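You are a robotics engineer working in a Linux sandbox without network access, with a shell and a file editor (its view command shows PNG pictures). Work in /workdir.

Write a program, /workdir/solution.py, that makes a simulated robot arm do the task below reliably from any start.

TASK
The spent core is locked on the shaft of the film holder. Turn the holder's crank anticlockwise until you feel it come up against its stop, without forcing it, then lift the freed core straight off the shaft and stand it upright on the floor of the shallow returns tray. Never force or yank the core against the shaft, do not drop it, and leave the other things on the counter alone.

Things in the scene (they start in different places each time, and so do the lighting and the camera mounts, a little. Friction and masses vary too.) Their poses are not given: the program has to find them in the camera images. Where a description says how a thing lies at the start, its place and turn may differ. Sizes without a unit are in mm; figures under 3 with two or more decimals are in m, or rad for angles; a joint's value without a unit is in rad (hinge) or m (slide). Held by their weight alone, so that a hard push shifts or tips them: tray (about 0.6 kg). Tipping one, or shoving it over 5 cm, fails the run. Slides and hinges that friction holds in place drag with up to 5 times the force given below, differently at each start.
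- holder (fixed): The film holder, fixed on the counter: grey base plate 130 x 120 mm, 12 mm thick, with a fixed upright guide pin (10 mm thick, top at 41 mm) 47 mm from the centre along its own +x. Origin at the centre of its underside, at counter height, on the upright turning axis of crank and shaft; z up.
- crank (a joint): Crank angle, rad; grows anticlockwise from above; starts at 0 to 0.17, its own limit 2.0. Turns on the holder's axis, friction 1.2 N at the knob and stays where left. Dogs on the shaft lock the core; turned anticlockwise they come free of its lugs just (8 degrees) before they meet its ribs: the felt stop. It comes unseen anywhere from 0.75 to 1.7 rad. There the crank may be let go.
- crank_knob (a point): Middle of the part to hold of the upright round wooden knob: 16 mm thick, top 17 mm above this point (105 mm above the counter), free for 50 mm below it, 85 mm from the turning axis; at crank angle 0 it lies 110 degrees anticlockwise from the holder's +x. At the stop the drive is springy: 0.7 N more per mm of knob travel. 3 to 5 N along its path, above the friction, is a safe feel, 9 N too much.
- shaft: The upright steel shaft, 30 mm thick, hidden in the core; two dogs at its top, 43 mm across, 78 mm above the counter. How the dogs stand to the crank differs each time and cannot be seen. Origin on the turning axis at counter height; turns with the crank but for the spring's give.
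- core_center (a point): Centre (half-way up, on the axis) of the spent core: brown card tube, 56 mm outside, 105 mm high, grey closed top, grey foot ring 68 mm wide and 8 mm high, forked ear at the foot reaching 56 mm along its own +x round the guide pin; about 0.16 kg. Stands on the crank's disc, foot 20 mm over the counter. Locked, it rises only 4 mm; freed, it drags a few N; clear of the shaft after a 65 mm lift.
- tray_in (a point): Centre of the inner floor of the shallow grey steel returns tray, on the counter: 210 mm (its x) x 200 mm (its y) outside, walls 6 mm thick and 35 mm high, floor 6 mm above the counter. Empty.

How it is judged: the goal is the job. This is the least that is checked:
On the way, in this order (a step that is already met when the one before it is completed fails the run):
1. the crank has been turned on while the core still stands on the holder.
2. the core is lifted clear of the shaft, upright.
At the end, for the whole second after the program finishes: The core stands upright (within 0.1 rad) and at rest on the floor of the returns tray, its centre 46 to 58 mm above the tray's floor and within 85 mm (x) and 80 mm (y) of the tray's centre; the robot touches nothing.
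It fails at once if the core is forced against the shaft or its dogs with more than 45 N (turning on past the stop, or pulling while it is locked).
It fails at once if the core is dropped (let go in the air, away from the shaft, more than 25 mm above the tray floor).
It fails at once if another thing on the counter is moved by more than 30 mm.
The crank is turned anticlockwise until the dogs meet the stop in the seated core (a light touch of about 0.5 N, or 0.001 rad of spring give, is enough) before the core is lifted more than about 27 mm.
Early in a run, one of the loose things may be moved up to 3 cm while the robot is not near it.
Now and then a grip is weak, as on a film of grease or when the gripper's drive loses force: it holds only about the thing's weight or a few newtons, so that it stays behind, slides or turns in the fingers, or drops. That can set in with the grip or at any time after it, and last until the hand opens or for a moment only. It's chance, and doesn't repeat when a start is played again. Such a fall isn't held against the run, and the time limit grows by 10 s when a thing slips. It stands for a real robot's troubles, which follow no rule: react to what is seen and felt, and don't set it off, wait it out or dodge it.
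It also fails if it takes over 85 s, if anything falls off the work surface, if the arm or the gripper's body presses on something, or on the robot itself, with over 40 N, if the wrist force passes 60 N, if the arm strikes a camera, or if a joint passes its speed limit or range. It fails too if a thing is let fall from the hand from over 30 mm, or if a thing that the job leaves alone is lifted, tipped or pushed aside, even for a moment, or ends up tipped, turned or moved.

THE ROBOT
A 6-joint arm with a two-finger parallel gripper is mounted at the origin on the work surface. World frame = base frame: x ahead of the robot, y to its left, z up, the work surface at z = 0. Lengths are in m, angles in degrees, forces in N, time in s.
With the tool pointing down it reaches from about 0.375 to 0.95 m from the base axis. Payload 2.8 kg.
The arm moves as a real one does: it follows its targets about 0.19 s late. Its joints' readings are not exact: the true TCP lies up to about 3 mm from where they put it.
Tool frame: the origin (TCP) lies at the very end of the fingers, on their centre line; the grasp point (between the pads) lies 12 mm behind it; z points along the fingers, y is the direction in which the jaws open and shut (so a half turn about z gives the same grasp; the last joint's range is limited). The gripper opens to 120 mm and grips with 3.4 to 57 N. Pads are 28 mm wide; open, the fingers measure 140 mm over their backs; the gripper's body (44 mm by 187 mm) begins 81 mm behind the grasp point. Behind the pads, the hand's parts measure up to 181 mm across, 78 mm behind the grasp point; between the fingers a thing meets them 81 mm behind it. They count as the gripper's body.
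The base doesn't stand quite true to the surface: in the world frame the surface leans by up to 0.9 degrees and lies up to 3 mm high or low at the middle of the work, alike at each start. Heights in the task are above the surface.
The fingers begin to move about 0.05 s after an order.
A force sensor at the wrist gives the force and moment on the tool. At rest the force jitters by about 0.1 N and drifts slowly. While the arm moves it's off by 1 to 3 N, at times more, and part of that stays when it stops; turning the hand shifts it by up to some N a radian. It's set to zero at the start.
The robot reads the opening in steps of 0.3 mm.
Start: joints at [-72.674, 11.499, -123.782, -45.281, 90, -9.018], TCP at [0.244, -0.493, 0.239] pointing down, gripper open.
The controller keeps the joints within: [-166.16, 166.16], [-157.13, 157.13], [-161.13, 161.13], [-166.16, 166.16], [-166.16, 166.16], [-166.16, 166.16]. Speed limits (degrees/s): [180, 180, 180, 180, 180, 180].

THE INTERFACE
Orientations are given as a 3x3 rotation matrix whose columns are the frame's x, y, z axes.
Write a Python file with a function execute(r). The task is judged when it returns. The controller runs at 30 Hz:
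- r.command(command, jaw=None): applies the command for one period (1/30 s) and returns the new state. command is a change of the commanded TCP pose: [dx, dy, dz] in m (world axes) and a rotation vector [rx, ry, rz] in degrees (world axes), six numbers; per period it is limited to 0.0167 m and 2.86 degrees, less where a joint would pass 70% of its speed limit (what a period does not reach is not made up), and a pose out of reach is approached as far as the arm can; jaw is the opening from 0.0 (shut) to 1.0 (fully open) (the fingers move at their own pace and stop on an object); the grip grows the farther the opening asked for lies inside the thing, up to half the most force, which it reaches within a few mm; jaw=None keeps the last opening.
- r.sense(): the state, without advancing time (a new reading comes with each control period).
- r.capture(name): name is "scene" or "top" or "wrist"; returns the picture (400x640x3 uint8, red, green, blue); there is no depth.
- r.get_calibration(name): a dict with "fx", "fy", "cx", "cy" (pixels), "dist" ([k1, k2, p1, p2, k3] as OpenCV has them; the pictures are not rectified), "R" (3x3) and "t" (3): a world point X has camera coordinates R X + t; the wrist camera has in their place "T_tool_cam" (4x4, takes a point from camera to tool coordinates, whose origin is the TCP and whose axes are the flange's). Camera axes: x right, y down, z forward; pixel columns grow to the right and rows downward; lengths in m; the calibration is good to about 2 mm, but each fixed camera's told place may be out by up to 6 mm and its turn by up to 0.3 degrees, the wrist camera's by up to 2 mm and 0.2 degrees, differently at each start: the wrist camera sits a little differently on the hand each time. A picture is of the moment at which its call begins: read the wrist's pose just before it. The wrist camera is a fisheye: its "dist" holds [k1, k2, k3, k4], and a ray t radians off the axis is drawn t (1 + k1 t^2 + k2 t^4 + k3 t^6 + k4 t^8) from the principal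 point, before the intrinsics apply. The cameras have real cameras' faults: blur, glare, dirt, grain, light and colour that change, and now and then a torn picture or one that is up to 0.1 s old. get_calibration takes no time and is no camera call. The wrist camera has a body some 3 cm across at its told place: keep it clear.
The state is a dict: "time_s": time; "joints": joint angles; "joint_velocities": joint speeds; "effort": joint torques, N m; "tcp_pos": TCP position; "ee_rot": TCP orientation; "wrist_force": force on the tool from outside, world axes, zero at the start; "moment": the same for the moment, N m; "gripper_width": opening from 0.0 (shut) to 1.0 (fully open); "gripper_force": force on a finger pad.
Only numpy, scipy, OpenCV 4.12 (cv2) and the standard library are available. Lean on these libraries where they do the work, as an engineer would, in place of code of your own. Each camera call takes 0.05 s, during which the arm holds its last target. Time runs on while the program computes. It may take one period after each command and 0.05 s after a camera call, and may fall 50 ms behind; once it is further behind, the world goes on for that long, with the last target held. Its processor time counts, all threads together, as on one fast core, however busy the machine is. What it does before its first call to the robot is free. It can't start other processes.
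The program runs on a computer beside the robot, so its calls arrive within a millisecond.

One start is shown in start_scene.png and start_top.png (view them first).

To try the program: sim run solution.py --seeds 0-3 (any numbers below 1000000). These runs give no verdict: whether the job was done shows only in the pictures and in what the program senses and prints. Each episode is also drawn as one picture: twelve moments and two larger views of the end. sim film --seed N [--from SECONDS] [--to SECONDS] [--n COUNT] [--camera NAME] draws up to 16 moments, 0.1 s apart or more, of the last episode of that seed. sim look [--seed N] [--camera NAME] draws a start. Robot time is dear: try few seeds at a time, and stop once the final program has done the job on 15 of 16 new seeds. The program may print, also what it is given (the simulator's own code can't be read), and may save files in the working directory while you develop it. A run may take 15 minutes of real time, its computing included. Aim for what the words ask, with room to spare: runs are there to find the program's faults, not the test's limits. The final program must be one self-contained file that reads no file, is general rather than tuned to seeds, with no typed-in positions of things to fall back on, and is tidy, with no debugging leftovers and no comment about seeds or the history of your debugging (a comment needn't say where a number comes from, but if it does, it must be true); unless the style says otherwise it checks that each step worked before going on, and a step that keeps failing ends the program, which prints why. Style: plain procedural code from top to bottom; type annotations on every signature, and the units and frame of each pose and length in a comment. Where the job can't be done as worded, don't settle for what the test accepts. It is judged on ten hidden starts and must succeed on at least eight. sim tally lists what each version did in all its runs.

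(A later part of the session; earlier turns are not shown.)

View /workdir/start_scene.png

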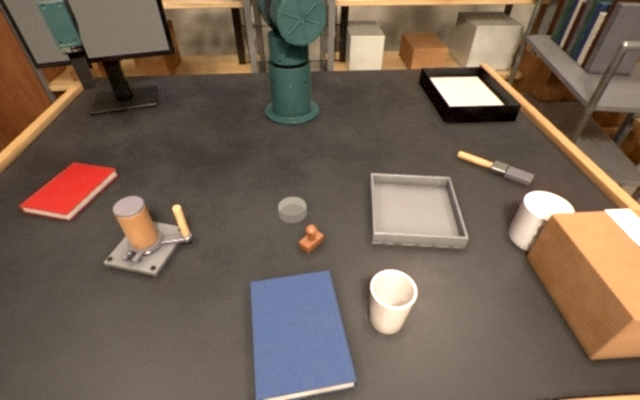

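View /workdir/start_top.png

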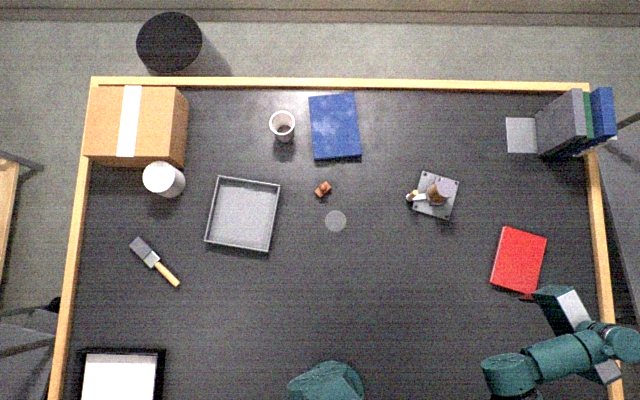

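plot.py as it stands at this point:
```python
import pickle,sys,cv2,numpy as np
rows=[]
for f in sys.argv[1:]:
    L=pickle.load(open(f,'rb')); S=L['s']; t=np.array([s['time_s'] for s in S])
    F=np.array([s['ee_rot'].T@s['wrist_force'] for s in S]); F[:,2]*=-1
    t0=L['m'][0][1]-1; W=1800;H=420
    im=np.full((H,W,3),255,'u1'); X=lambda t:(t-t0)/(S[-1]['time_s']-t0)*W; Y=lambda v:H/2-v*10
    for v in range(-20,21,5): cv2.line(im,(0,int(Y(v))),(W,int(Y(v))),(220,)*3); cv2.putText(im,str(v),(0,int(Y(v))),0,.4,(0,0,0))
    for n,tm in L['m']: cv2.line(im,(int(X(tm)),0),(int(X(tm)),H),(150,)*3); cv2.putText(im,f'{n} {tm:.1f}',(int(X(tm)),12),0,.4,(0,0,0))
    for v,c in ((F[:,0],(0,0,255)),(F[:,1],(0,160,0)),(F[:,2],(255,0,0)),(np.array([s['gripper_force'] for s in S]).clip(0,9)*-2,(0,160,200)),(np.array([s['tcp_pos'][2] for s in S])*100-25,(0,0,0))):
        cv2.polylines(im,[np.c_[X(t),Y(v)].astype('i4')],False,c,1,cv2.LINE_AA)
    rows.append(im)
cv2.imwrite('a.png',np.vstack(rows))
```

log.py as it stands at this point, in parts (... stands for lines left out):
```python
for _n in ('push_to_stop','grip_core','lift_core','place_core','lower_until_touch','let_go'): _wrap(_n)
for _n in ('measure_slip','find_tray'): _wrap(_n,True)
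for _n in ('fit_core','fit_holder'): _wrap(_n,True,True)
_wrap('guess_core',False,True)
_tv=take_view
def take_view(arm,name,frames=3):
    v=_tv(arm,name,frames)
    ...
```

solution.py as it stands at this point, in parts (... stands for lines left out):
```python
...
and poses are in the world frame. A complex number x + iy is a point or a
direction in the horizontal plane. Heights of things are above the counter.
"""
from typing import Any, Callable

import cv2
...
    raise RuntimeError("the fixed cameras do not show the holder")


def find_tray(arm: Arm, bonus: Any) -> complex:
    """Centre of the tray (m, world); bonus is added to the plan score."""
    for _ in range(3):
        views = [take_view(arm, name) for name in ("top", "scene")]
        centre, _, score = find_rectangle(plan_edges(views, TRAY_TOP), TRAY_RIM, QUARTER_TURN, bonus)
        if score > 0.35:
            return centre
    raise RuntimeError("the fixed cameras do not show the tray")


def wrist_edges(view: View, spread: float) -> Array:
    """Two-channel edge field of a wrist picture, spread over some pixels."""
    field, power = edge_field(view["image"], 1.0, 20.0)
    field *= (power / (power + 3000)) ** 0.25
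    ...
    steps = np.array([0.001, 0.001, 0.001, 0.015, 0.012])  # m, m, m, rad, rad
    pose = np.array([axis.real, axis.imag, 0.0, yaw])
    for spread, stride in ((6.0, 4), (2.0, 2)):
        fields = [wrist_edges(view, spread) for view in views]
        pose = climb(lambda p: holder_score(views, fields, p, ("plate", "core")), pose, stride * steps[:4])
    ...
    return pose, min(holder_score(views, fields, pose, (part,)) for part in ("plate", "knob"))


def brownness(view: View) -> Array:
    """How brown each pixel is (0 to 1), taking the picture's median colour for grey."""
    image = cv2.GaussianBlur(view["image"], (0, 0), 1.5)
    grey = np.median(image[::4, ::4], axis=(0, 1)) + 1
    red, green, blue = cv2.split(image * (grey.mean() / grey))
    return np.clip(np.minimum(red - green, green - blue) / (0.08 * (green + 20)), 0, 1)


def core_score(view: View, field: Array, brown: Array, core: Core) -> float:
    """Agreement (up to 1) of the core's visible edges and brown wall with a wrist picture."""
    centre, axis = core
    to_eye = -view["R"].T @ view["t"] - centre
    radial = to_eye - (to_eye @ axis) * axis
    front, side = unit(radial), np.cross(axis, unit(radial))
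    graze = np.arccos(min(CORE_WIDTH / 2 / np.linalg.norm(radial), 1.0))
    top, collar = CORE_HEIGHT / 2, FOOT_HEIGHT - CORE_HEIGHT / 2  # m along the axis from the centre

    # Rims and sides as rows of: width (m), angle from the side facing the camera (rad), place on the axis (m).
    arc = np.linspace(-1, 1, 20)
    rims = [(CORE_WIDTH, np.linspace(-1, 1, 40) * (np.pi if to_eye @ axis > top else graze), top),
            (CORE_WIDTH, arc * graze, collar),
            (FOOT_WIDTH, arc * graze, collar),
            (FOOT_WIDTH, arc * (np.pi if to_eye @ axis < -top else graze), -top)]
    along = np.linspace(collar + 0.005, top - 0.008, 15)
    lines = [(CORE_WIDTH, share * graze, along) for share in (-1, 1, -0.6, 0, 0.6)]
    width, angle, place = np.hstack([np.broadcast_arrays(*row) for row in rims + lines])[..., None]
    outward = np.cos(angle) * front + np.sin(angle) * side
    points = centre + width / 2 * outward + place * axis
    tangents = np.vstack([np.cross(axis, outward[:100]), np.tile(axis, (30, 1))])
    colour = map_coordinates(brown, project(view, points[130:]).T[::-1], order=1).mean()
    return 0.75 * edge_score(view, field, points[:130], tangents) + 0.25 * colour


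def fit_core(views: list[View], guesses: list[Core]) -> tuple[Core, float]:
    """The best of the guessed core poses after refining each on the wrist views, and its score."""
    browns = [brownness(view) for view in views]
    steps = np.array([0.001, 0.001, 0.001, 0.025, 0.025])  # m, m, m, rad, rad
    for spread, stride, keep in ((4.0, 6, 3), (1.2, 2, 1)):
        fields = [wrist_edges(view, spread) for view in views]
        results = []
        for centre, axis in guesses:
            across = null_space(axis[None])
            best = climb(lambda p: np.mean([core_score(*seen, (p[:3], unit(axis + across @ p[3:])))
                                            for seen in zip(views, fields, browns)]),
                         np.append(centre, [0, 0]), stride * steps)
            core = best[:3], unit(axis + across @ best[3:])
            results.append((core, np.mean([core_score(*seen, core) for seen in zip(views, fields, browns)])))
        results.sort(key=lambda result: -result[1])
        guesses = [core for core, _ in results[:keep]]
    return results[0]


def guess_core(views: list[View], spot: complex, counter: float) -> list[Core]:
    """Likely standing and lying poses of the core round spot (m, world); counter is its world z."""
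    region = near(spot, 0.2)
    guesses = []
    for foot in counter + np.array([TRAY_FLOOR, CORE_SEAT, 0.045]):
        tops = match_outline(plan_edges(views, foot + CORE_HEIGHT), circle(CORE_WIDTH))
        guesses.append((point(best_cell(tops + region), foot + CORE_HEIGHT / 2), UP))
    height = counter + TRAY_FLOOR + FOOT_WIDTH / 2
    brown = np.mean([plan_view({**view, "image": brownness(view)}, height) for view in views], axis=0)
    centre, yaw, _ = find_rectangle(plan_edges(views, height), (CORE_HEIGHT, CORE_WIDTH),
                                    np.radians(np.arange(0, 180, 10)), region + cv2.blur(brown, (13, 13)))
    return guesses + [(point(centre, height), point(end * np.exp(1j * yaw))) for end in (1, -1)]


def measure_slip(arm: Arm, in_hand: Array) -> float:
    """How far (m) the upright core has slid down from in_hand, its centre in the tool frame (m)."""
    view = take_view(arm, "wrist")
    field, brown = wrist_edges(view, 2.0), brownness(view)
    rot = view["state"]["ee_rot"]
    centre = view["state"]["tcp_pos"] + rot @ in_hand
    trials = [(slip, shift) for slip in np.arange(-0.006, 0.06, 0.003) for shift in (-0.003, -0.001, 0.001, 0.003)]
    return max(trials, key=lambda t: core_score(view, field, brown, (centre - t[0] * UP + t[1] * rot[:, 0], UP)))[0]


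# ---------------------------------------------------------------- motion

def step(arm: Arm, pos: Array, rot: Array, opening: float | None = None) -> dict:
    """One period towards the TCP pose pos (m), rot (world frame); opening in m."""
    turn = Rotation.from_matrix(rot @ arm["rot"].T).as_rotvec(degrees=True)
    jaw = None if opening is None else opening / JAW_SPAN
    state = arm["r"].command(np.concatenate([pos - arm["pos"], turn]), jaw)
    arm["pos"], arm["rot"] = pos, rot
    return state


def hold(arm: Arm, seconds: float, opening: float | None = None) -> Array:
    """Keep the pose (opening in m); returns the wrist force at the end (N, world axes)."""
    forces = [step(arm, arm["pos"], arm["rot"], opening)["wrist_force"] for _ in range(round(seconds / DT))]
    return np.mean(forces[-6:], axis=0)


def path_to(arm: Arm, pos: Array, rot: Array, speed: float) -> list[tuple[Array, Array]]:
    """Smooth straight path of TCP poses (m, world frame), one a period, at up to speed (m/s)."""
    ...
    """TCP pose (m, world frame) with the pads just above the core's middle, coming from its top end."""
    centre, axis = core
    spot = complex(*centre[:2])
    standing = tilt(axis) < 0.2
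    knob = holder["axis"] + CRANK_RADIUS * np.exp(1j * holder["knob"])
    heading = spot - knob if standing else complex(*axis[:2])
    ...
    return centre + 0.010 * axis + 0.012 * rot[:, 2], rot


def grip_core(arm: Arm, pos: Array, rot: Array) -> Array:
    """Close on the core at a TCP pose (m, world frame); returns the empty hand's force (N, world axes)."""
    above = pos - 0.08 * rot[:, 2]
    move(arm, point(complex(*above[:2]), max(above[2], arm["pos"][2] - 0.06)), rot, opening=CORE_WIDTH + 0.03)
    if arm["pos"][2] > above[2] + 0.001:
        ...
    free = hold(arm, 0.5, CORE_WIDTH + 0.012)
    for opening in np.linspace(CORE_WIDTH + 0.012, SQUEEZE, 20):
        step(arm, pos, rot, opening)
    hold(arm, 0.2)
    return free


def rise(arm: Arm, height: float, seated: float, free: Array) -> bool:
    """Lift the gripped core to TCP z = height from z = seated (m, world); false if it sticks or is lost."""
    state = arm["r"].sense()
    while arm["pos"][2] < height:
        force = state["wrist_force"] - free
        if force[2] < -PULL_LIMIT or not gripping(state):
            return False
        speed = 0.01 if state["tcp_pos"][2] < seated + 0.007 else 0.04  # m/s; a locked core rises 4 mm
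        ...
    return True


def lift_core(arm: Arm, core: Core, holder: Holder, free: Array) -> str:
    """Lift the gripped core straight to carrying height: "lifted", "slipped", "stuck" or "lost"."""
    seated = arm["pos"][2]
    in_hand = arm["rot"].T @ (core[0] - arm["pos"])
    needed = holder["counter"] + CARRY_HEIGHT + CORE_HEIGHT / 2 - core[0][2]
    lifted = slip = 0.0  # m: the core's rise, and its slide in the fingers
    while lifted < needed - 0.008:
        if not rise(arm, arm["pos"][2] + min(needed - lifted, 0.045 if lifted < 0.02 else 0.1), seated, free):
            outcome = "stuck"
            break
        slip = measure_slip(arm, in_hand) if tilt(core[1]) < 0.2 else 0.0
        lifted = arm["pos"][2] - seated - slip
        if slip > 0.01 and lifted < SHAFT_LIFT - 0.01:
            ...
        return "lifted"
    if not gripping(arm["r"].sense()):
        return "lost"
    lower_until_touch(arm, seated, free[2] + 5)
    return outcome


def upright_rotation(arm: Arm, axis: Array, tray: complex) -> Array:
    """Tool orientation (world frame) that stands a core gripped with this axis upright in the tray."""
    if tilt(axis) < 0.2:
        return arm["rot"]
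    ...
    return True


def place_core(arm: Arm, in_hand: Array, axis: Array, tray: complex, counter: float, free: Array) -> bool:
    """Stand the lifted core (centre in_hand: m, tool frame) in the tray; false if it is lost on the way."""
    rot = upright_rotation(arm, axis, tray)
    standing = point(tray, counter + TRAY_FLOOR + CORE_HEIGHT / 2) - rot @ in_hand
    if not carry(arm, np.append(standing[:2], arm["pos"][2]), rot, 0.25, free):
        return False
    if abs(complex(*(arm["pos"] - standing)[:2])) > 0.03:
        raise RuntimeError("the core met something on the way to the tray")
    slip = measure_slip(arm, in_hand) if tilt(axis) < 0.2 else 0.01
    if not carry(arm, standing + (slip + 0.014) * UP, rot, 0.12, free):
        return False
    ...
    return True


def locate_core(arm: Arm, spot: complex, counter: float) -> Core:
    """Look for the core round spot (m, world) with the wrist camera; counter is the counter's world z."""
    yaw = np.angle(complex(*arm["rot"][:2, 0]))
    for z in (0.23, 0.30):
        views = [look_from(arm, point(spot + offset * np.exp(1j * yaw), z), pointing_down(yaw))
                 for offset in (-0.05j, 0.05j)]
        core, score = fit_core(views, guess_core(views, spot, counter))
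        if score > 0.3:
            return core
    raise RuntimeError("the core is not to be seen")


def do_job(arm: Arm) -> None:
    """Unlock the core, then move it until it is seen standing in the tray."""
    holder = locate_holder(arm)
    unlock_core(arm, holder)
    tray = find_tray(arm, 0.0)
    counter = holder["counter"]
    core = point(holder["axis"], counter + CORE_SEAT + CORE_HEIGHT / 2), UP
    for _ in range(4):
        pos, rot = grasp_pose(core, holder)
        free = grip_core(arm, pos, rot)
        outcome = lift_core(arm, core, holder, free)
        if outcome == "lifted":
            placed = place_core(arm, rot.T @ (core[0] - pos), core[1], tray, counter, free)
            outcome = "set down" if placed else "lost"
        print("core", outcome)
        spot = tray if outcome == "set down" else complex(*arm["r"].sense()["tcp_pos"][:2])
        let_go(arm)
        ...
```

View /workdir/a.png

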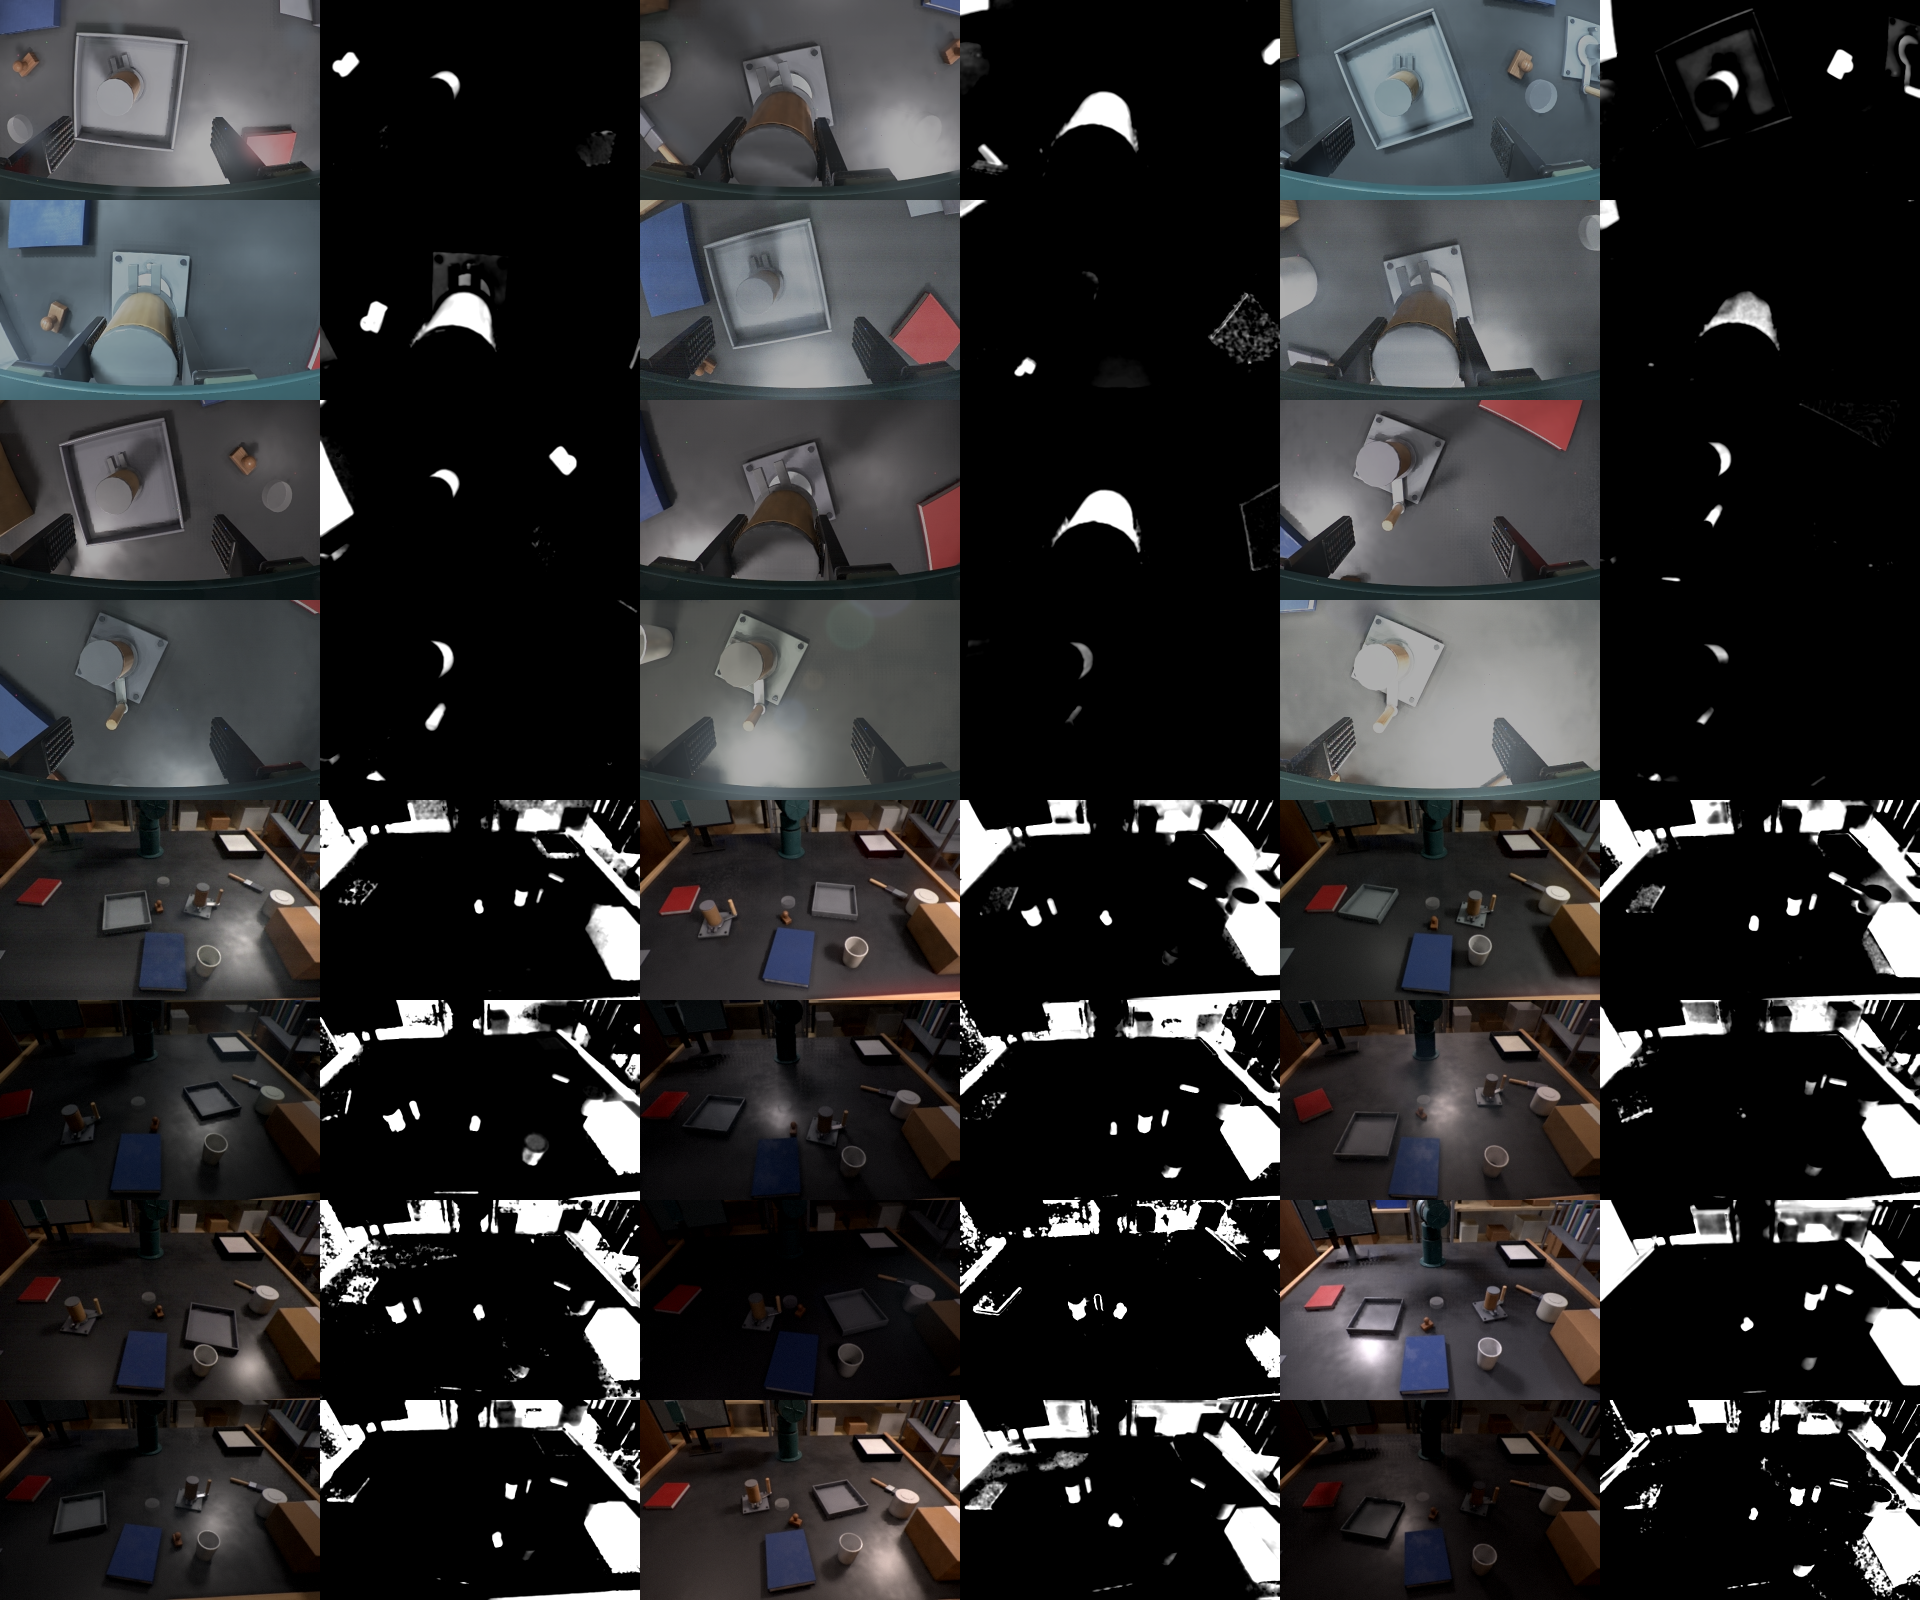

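```bash
cd /workdir; python3 - <<'E'
h=open('head.py').read()
a=h.index('def brownness'); b=h.index('# ---------------------------------------------------------------- motion')
h=h[:a]+'''def brownness(view: View) -> Array:
    """How brown each pixel is (0 to 1), taking the picture's median colour for grey."""
    image = cv2.GaussianBlur(view["image"], (0, 0), 1.5)
    grey = np.median(image[::4, ::4], axis=(0, 1)) + 1
    red, green, blue = cv2.split(image * (grey.mean() / grey))
    warmth = np.minimum(red - blue, 4 * np.minimum(red - green, green - blue)) / (green + 0.3 * grey.mean())
    return np.clip((warmth - 0.06) / 0.18, 0, 1)


def core_clues(views: list[View], spread: float) -> list[Clue]:
    """Each view with its edge field and brownness, both spread over some pixels."""
    return [(v, picture_edges(v, spread), cv2.GaussianBlur(brownness(v), (0, 0), spread)) for v in views]


def core_in_view(clue: Clue, core: Core) -> float:
    """Agreement (up to 1) of the core's visible edges and brown wall with one picture."""
    view, field, brown = clue
    centre, axis = core
    to_eye = -view["R"].T @ view["t"] - centre
    radial = to_eye - (to_eye @ axis) * axis
    front, side = unit(radial), np.cross(axis, unit(radial))
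    graze = np.arccos(min(CORE_WIDTH / 2 / np.linalg.norm(radial), 1.0))
    top, collar = CORE_HEIGHT / 2, FOOT_HEIGHT - CORE_HEIGHT / 2  # m along the axis from the centre

    # Curves of 20 points: width (m), angle from the side facing the camera (rad), place on the axis (m).
    sweep = np.linspace(-1, 1, 20)
    along = np.linspace(collar + 0.005, top - 0.008, 20)
    rims = [(CORE_WIDTH, sweep * graze, top),
            (CORE_WIDTH, sweep * (np.pi if to_eye @ axis > top else graze), top),
            (CORE_WIDTH, sweep * graze, collar),
            (FOOT_WIDTH, sweep * graze, collar),
            (FOOT_WIDTH, sweep * (np.pi if to_eye @ axis < -top else graze), -top)]
    sides = [(CORE_WIDTH, share * graze, along) for share in (-1, 1)]
    wall = [(CORE_WIDTH, share * graze, along) for share in (-0.6, -0.2, 0.2, 0.6)]
    around = [(CORE_WIDTH + 0.014, share * graze, along) for share in (-1, 1)]
    around += [(CORE_WIDTH, sweep * graze, end) for end in (collar - 0.008, top + 0.006)]
    curves = [np.broadcast_arrays(*curve) for curve in rims + sides + wall + around]
    width, angle, place = np.hstack(curves)[..., None]
    outward = np.cos(angle) * front + np.sin(angle) * side
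    edges, patches = np.split(centre + width / 2 * outward + place * axis, [140])
    tangents = np.vstack([np.cross(axis, outward[:100]), np.tile(axis, (40, 1))])
    inside, outside = map_coordinates(brown, project(view, patches).T[::-1], order=1).reshape(2, -1).mean(1)
    return (edge_score(view, field, edges, tangents) + inside - outside) / 2


def core_score(clues: list[Clue], core: Core) -> float:
    """Mean agreement of a core pose with the pictures."""
    return float(np.mean([core_in_view(clue, core) for clue in clues]))


def refine_core(clues: list[Clue], core: Core, stride: float) -> Core:
    """The best core pose near this one; stride is the first step, in mm and in 1/40 rad."""
    centre, axis = core
    across = null_space(axis[None])
    best = climb(lambda p: core_score(clues, (p[:3], unit(axis + across @ p[3:]))),
                 np.append(centre, [0, 0]), stride * np.array([0.001, 0.001, 0.001, 0.025, 0.025]))
    return best[:3], unit(axis + across @ best[3:])


def fit_core(views: list[View], spot: complex, counter: float) -> tuple[Core, float]:
    """Pose and score of the core, standing or lying round spot (m, world); counter is a world z (m).

    All views serve to pick it out; only the wrist's are exact enough to measure it.
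    """
    clues = core_clues(views, 3.0)
    brown = np.mean([plan_view({**view, "image": image}, counter + 0.03) for view, _, image in clues], axis=0)
    brown = cv2.blur(brown, (9, 9)) + near(spot, 0.2)
    places = [spot]
    for _ in range(4):
        places.append(best_cell(brown))
        brown[near(places[-1], 0.04) == 0] = 0
    standing = [(point(place, counter + foot + CORE_HEIGHT / 2), UP)
                for place in places for foot in (TRAY_FLOOR, CORE_SEAT, 0.05)]
    lying = [(point(place, counter + FOOT_WIDTH / 2), point(heading))
             for place in places for heading in np.exp(1j * np.radians(np.arange(0, 360, 30)))]
    guesses = [core for kind in (standing, lying) for core in heapq.nlargest(2, kind, partial(core_score, clues))]
    centre, axis = max((refine_core(clues, core, 8) for core in guesses), key=partial(core_score, clues))

    clues = core_clues([view for view in views if "T_tool_cam" in view], 1.2)
    ends = [(centre, axis)] if tilt(axis) < 0.7 else [(centre, axis), (centre + 0.005 * axis, -axis)]
    core = max((refine_core(clues, core, 3) for core in ends), key=partial(core_score, clues))
    return core, core_score(clues, core)


def measure_slip(arm: Arm, in_hand: Array) -> float:
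    """How far (m) the upright core seems to be below in_hand, its centre in the tool frame (m)."""
    view = take_view(arm, "wrist")
    clues = core_clues([view], 2.0)
    centre = view["state"]["tcp_pos"] + view["state"]["ee_rot"] @ in_hand
    return max(np.arange(-0.016, 0.066, 0.002), key=lambda slip: core_score(clues, (centre - slip * UP, UP)))


'''+h[b:]
h=h.replace('wrist_edges','picture_edges').replace('edge field of a wrist picture','edge field of a picture')
h=h.replace('from typing','import heapq\nfrom functools import partial\nfrom typing')
h=h.replace('''
DT =''','''Clue = tuple[View, Array, Array]  # a view, its edge field and its brownness

DT =''',1)
h=h.replace('''def find_tray(arm: Arm, bonus: Any) -> complex:
    """Centre of the tray (m, world); bonus is added to the plan score."""''','''def find_tray(arm: Arm) -> complex:
    """Centre of the tray (m, world), from the fixed cameras."""''').replace("QUARTER_TURN, bonus)","QUARTER_TURN, 0.0)")
open('head.py','w').write(h)

t=open('tail.py').read()
t=t.replace("find_tray(arm, 0.0)","find_tray(arm)")
a=t.index('def locate_core'); b=t.index('def do_job')
t=t[:a]+'''def locate_core(arm: Arm, spot: complex, counter: float) -> Core:
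    """Look for the core round spot (m, world) from both sides; counter is a world z (m)."""
    for z, aside in ((0.22, 0.12), (0.30, 0.09)):  # m: TCP world z, and its offset across the line to the base
        rot = pointing_down(np.angle(spot))
        stations = sorted((point(spot, z) + side * aside * rot[:, 1] for side in (-1, 1)),
                          key=lambda pos: np.linalg.norm(pos - arm["pos"]))
        move(arm, np.append(arm["pos"][:2], max(arm["pos"][2], 0.18)), arm["rot"])
        views = [look_from(arm, pos, rot) for pos in stations]
        core, score = fit_core(views + [take_view(arm, "scene")], spot, counter)
        if score > 0.4 and core[0][2] > counter + 0.02:
            return core
    raise RuntimeError("the core is not to be seen")


'''+t[b:]
t=t.replace('''def lift_core(arm: Arm, core: Core, holder: Holder, free: Array) -> str:''','''def lift_core(arm: Arm, core: Core, holder: Holder, free: Array, slid: Callable[[], float]) -> str:''')
t=t.replace('''    in_hand = arm["rot"].T @ (core[0] - arm["pos"])
''','').replace('''slip = measure_slip(arm, in_hand) if tilt(core[1]) < 0.2 else 0.0''','slip = slid()')
open('tail.py','w').write(t)

# grip record instead of a callback
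t=t.replace(", free: Array, slid: Callable[[], float]) -> str:",", grip: Grip) -> str:").replace("slip = slid()","slip = slip_since(arm, grip)")
t=t.replace("0.1), seated, free)",'0.1), seated, grip["free"])').replace("lower_until_touch(arm, seated, free[2] + 5)",'lower_until_touch(arm, seated, grip["free"][2] + 5)')
t=t.replace('''def grip_core(arm: Arm, pos: Array, rot: Array) -> Array:
    """Close on the core at a TCP pose (m, world frame); returns the empty hand's force (N, world axes)."""
''','''def grip_core(arm: Arm, core: Core, holder: Holder) -> Grip:
    """Go down round the core and close on it."""
    pos, rot = grasp_pose(core, holder)
''').replace('''    hold(arm, 0.2)
    return free
''','''    hold(arm, 0.2)
    in_hand = rot.T @ (core[0] - pos)
    standing = tilt(core[1]) < STANDING
    return {"free": free, "in_hand": in_hand, "seen": measure_slip(arm, in_hand) if standing else None}


def slip_since(arm: Arm, grip: Grip) -> float:
    """How far (m) the core has slid down since it was gripped; not measured if it was lying."""
    return 0.0 if grip["seen"] is None else measure_slip(arm, grip["in_hand"]) - grip["seen"]
''')
t=t.replace('''def place_core(arm: Arm, in_hand: Array, axis: Array, tray: complex, counter: float, free: Array) -> bool:
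    """Stand the lifted core (centre in_hand: m, tool frame) in the tray; false if it is lost on the way."""
''','''def place_core(arm: Arm, grip: Grip, axis: Array, tray: complex, counter: float) -> bool:
    """Stand the lifted core at tray (m, world; counter is a world z); false if it is lost on the way."""
    free = grip["free"]
''').replace("- rot @ in_hand",'- rot @ grip["in_hand"]').replace("slip = measure_slip(arm, in_hand) if tilt(axis) < 0.2 else 0.01","slip = max(slip_since(arm, grip), 0.0 if tilt(axis) < STANDING else 0.01)")
t=t.replace('''        pos, rot = grasp_pose(core, holder)
        free = grip_core(arm, pos, rot)
        outcome = lift_core(arm, core, holder, free)
        if outcome == "lifted":
            placed = place_core(arm, rot.T @ (core[0] - pos), core[1], tray, counter, free)
            outcome = "set down" if placed else "lost"
''','''        grip = grip_core(arm, core, holder)
        outcome = lift_core(arm, core, holder, grip)
        if outcome == "lifted":
            outcome = "set down" if place_core(arm, grip, core[1], tray, counter) else "lost"
''').replace("tilt(axis) < 0.2","tilt(axis) < STANDING")
open('tail.py','w').write(t)
h=h.replace('''Clue =''','''# "free": the empty hand's force (N, world axes); "in_hand": the core's centre (m, tool frame);
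# "seen": what measure_slip gave on closing (m), or None for a core that was not standing
Grip = dict[str, Any]
Clue =''',1).replace('''
CELL =''','''STANDING = 0.2               # rad of tilt up to which the core is gripped straight from above

CELL =''',1)
open('head.py','w').write(h)
l=open('log.py').read().replace("_wrap('guess_core',False,True)\n","")
open('log.py','w').write(l)
E
cat > inj.py <<'E'
# test harness only: emulate a failing grip once
def _inject(jaw):
    k=MODES[int(abs(_R[0].get_calibration('top')['t'][0])*1e6)%len(MODES)]
    where,t0,dur,op=k
    if _J.get(where)==1 and _L['m'] and t0<_now()-_J['t_'+where]<t0+dur and jaw<.45:
        if 'said' not in _J: print('  INJECT',k); _J['said']=1
        return op/120
    return jaw
E
mk(){ (cat head.py tail.py log.py; echo "MODES=$2"; cat inj.py) > $1; }
mv data/r_* old; cat head.py tail.py > solution.py
mk i1.py "[('place_core',1.3,.4,62)]"; sim run i1.py --seeds 5-6
mk i2.py "[('lift_core',1.2,1.0,57)]"; sim run i2.py --seeds 9
```

```text
seed 5: ran (73.83 s, 3.23 s of it while the program computed)
  peaks (forces smoothed over 0.04 s; joint_speed as a share of its limit): {'wrist_N': 8.96, 'joint_speed': 0.7}
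  printed:
      5.6 fit_holder (array([ 0.608, -0.306, -0.004, -0.164,  1.914]), 0.7961606756401896)
    stop felt at crank angle 0.98 rad, friction 3.3 N
      16.6 find_tray (0.6340000000000003+0.2620000000000008j)
      20.4 measure_slip 0.0020000000000000018
      22.4 measure_slip 0.044
    core slipped
      32.6 fit_core ((array([ 0.608, -0.306,  0.067]), array([-0.002,  0.004,  1.   ])), 0.7379401922225952)
      37.0 measure_slip -0.002
      38.9 measure_slip -0.004
      40.5 measure_slip -0.004
      INJECT ('place_core', 1.3, 0.4, 62)
    core lost
      48.3 fit_core ((array([ 0.506, -0.139,  0.027]), array([-0.955,  0.295, -0.012])), 0.486356645822525)
    core set down
      72.4 fit_core ((array([0.646, 0.258, 0.053]), array([-0.011, -0.   ,  1.   ])), 0.6924898624420166)
    the core stands in the tray
    data/r_1799222276.606.pkl
seed 6: ran (60.8 s, 2.65 s of it while the program computed)
  peaks (forces smoothed over 0.04 s; joint_speed as a share of its limit): {'wrist_N': 10.22, 'joint_speed': 0.6}
  printed:
      7.7 fit_holder (array([ 0.467,  0.306, -0.001, -0.094,  1.994]), 0.7461439683848295)
    stop felt at crank angle 1.06 rad, friction 5.6 N
      19.7 find_tray (0.6940000000000004-0.23399999999999965j)
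      23.6 measure_slip -0.004
      25.5 measure_slip -0.004
      27.1 measure_slip -0.004
      INJECT ('place_core', 1.3, 0.4, 62)
    core lost
      34.9 fit_core ((array([0.461, 0.143, 0.023]), array([-0.905,  0.426, -0.006])), 0.49680227041244507)
    core set down
      59.4 fit_core ((array([ 0.696, -0.237,  0.056]), array([-0.01 , -0.004,  1.   ])), 0.623957097530365)
    the core stands in the tray
    data/r_1799222242.772.pkl
seed 5 drawn, picture: /workdir/pics/film_33_5.png
seed 6 drawn, picture: /workdir/pics/film_33_6.png
2 run
seed 9: ran (50.33 s, 2.26 s of it while the program computed)
  peaks (forces smoothed over 0.04 s; joint_speed as a share of its limit): {'wrist_N': 20.02, 'joint_speed': 0.23}
  printed:
      5.6 fit_holder (array([ 0.483, -0.161, -0.002,  0.228,  2.284]), 0.7385725247811585)
    stop felt at crank angle 0.91 rad, friction 3.3 N
      16.0 find_tray (0.4980000000000002+0.2540000000000008j)
      19.9 measure_slip 0.004
      INJECT ('lift_core', 1.2, 1.0, 57)
      21.9 measure_slip 0.042
    core slipped
      28.6 fit_core ((array([ 0.482, -0.162,  0.068]), array([0.002, 0.007, 1.   ])), 0.5452759265899658)
      33.0 measure_slip 0.0020000000000000018
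      34.9 measure_slip 0.0020000000000000018
      36.5 measure_slip -0.004
      39.2 measure_slip 0.0020000000000000018
    core set down
      49.0 fit_core ((array([0.499, 0.255, 0.055]), array([ 0.013, -0.002,  1.   ])), 0.624012291431427)
    the core stands in the tray
    data/r_1799222329.256.pkl
seed 9 drawn, picture: /workdir/pics/film_34_9.png
1 run
```

View /workdir/pics/film_33_5.png

```bash
cd /workdir; python3 plot.py data/r_*; cat > t3.py <<'E'
import pickle,glob,sys,cv2,numpy as np
import solution as S
np.set_printoptions(precision=3,suppress=True,linewidth=200)
def draw(v,core,col,im):
    c,a=core; n=S.null_space(a[None]).T; t=np.linspace(0,6.283,40)[:,None]; o=np.cos(t)*n[0]+np.sin(t)*n[1]
    for r,h in((.028,.0525),(.034,-.0525)): cv2.polylines(im,[S.project(v,c+r*o+h*a).astype('i4')],True,col if h>0 else (0,0,255),1)
rows=[]
for f in sys.argv[1:]:
    for _,a,(core,sc) in [x for x in pickle.load(open(f,'rb'))['v'] if x[0]=='fit_core']:
        cl=S.core_clues(a[0][:2],1.2); fl=S.refine_core(cl,(core[0]+.005*core[1],-core[1]),3)
        print(f,core,'%.2f flipped %.2f'%(sc,S.core_score(cl,fl)))
        if core[1][2]>.9: continue
        row=[]
        for v in a[0]:
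            im=v['image'][...,::-1].astype('u1').copy(); draw(v,core,(0,255,0),im); row.append(im)
        rows.append(np.hstack(row))
if rows: cv2.imwrite('b.png',np.vstack(rows))
E
python3 t3.py data/r_*
```

View /workdir/b.png

View /workdir/a.png

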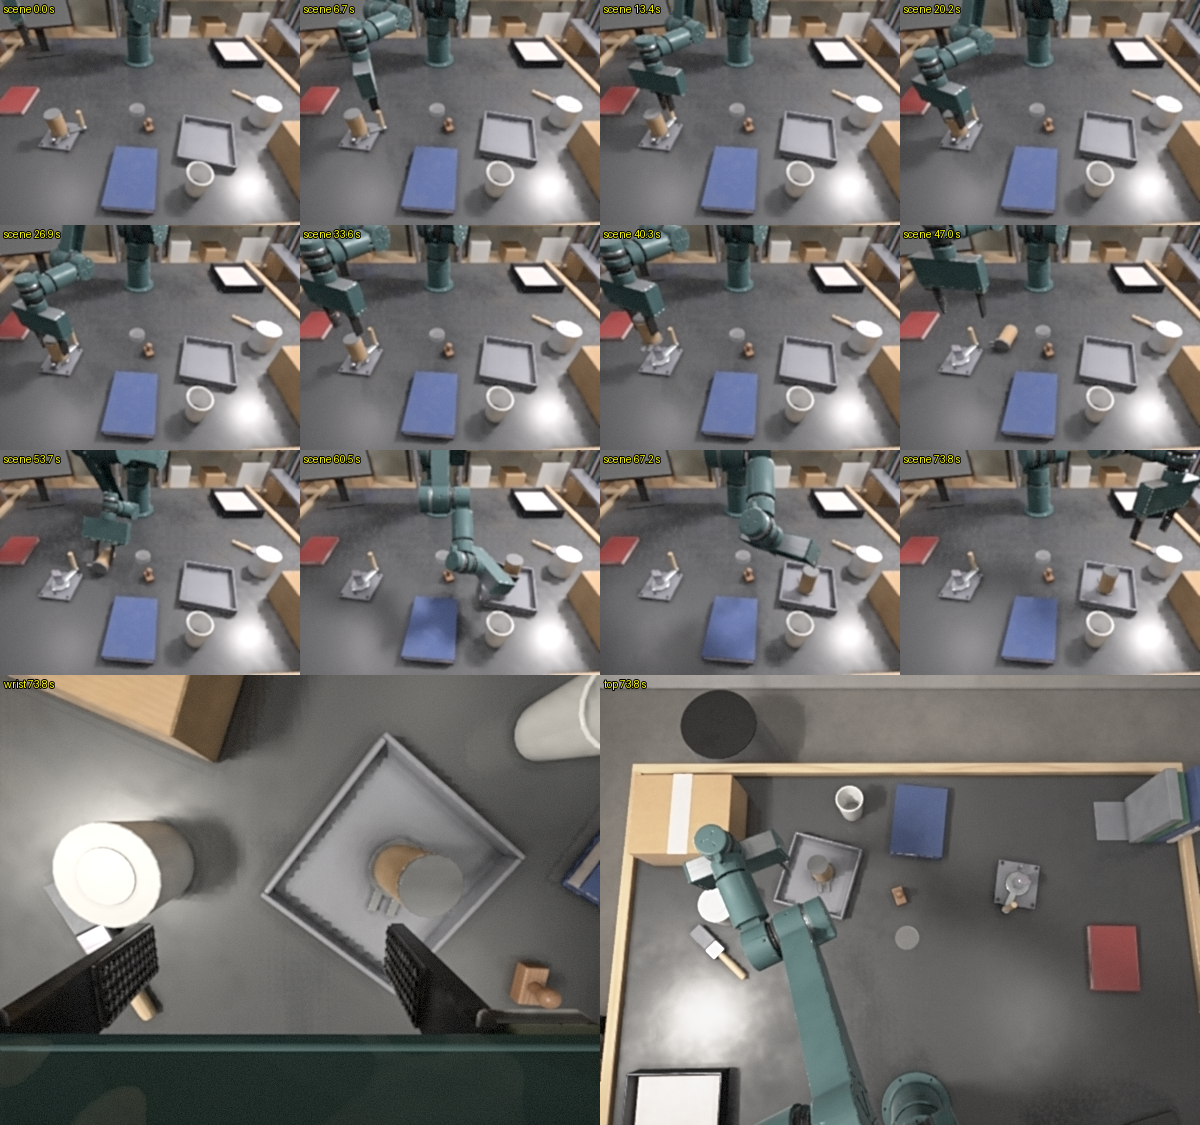

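```text
data/r_1799222242.772.pkl (array([0.461, 0.143, 0.023]), array([-0.905,  0.426, -0.006])) 0.50 flipped 0.46
data/r_1799222242.772.pkl (array([ 0.696, -0.237,  0.056]), array([-0.01 , -0.004,  1.   ])) 0.62 flipped 0.60
data/r_1799222276.606.pkl (array([ 0.608, -0.306,  0.067]), array([-0.002,  0.004,  1.   ])) 0.74 flipped 0.68
data/r_1799222276.606.pkl (array([ 0.506, -0.139,  0.027]), array([-0.955,  0.295, -0.012])) 0.49 flipped 0.46
data/r_1799222276.606.pkl (array([0.646, 0.258, 0.053]), array([-0.011, -0.   ,  1.   ])) 0.69 flipped 0.66
data/r_1799222329.256.pkl (array([ 0.482, -0.162,  0.068]), array([0.002, 0.007, 1.   ])) 0.55 flipped 0.50
data/r_1799222329.256.pkl (array([0.499, 0.255, 0.055]), array([ 0.013, -0.002,  1.   ])) 0.62 flipped 0.60
```

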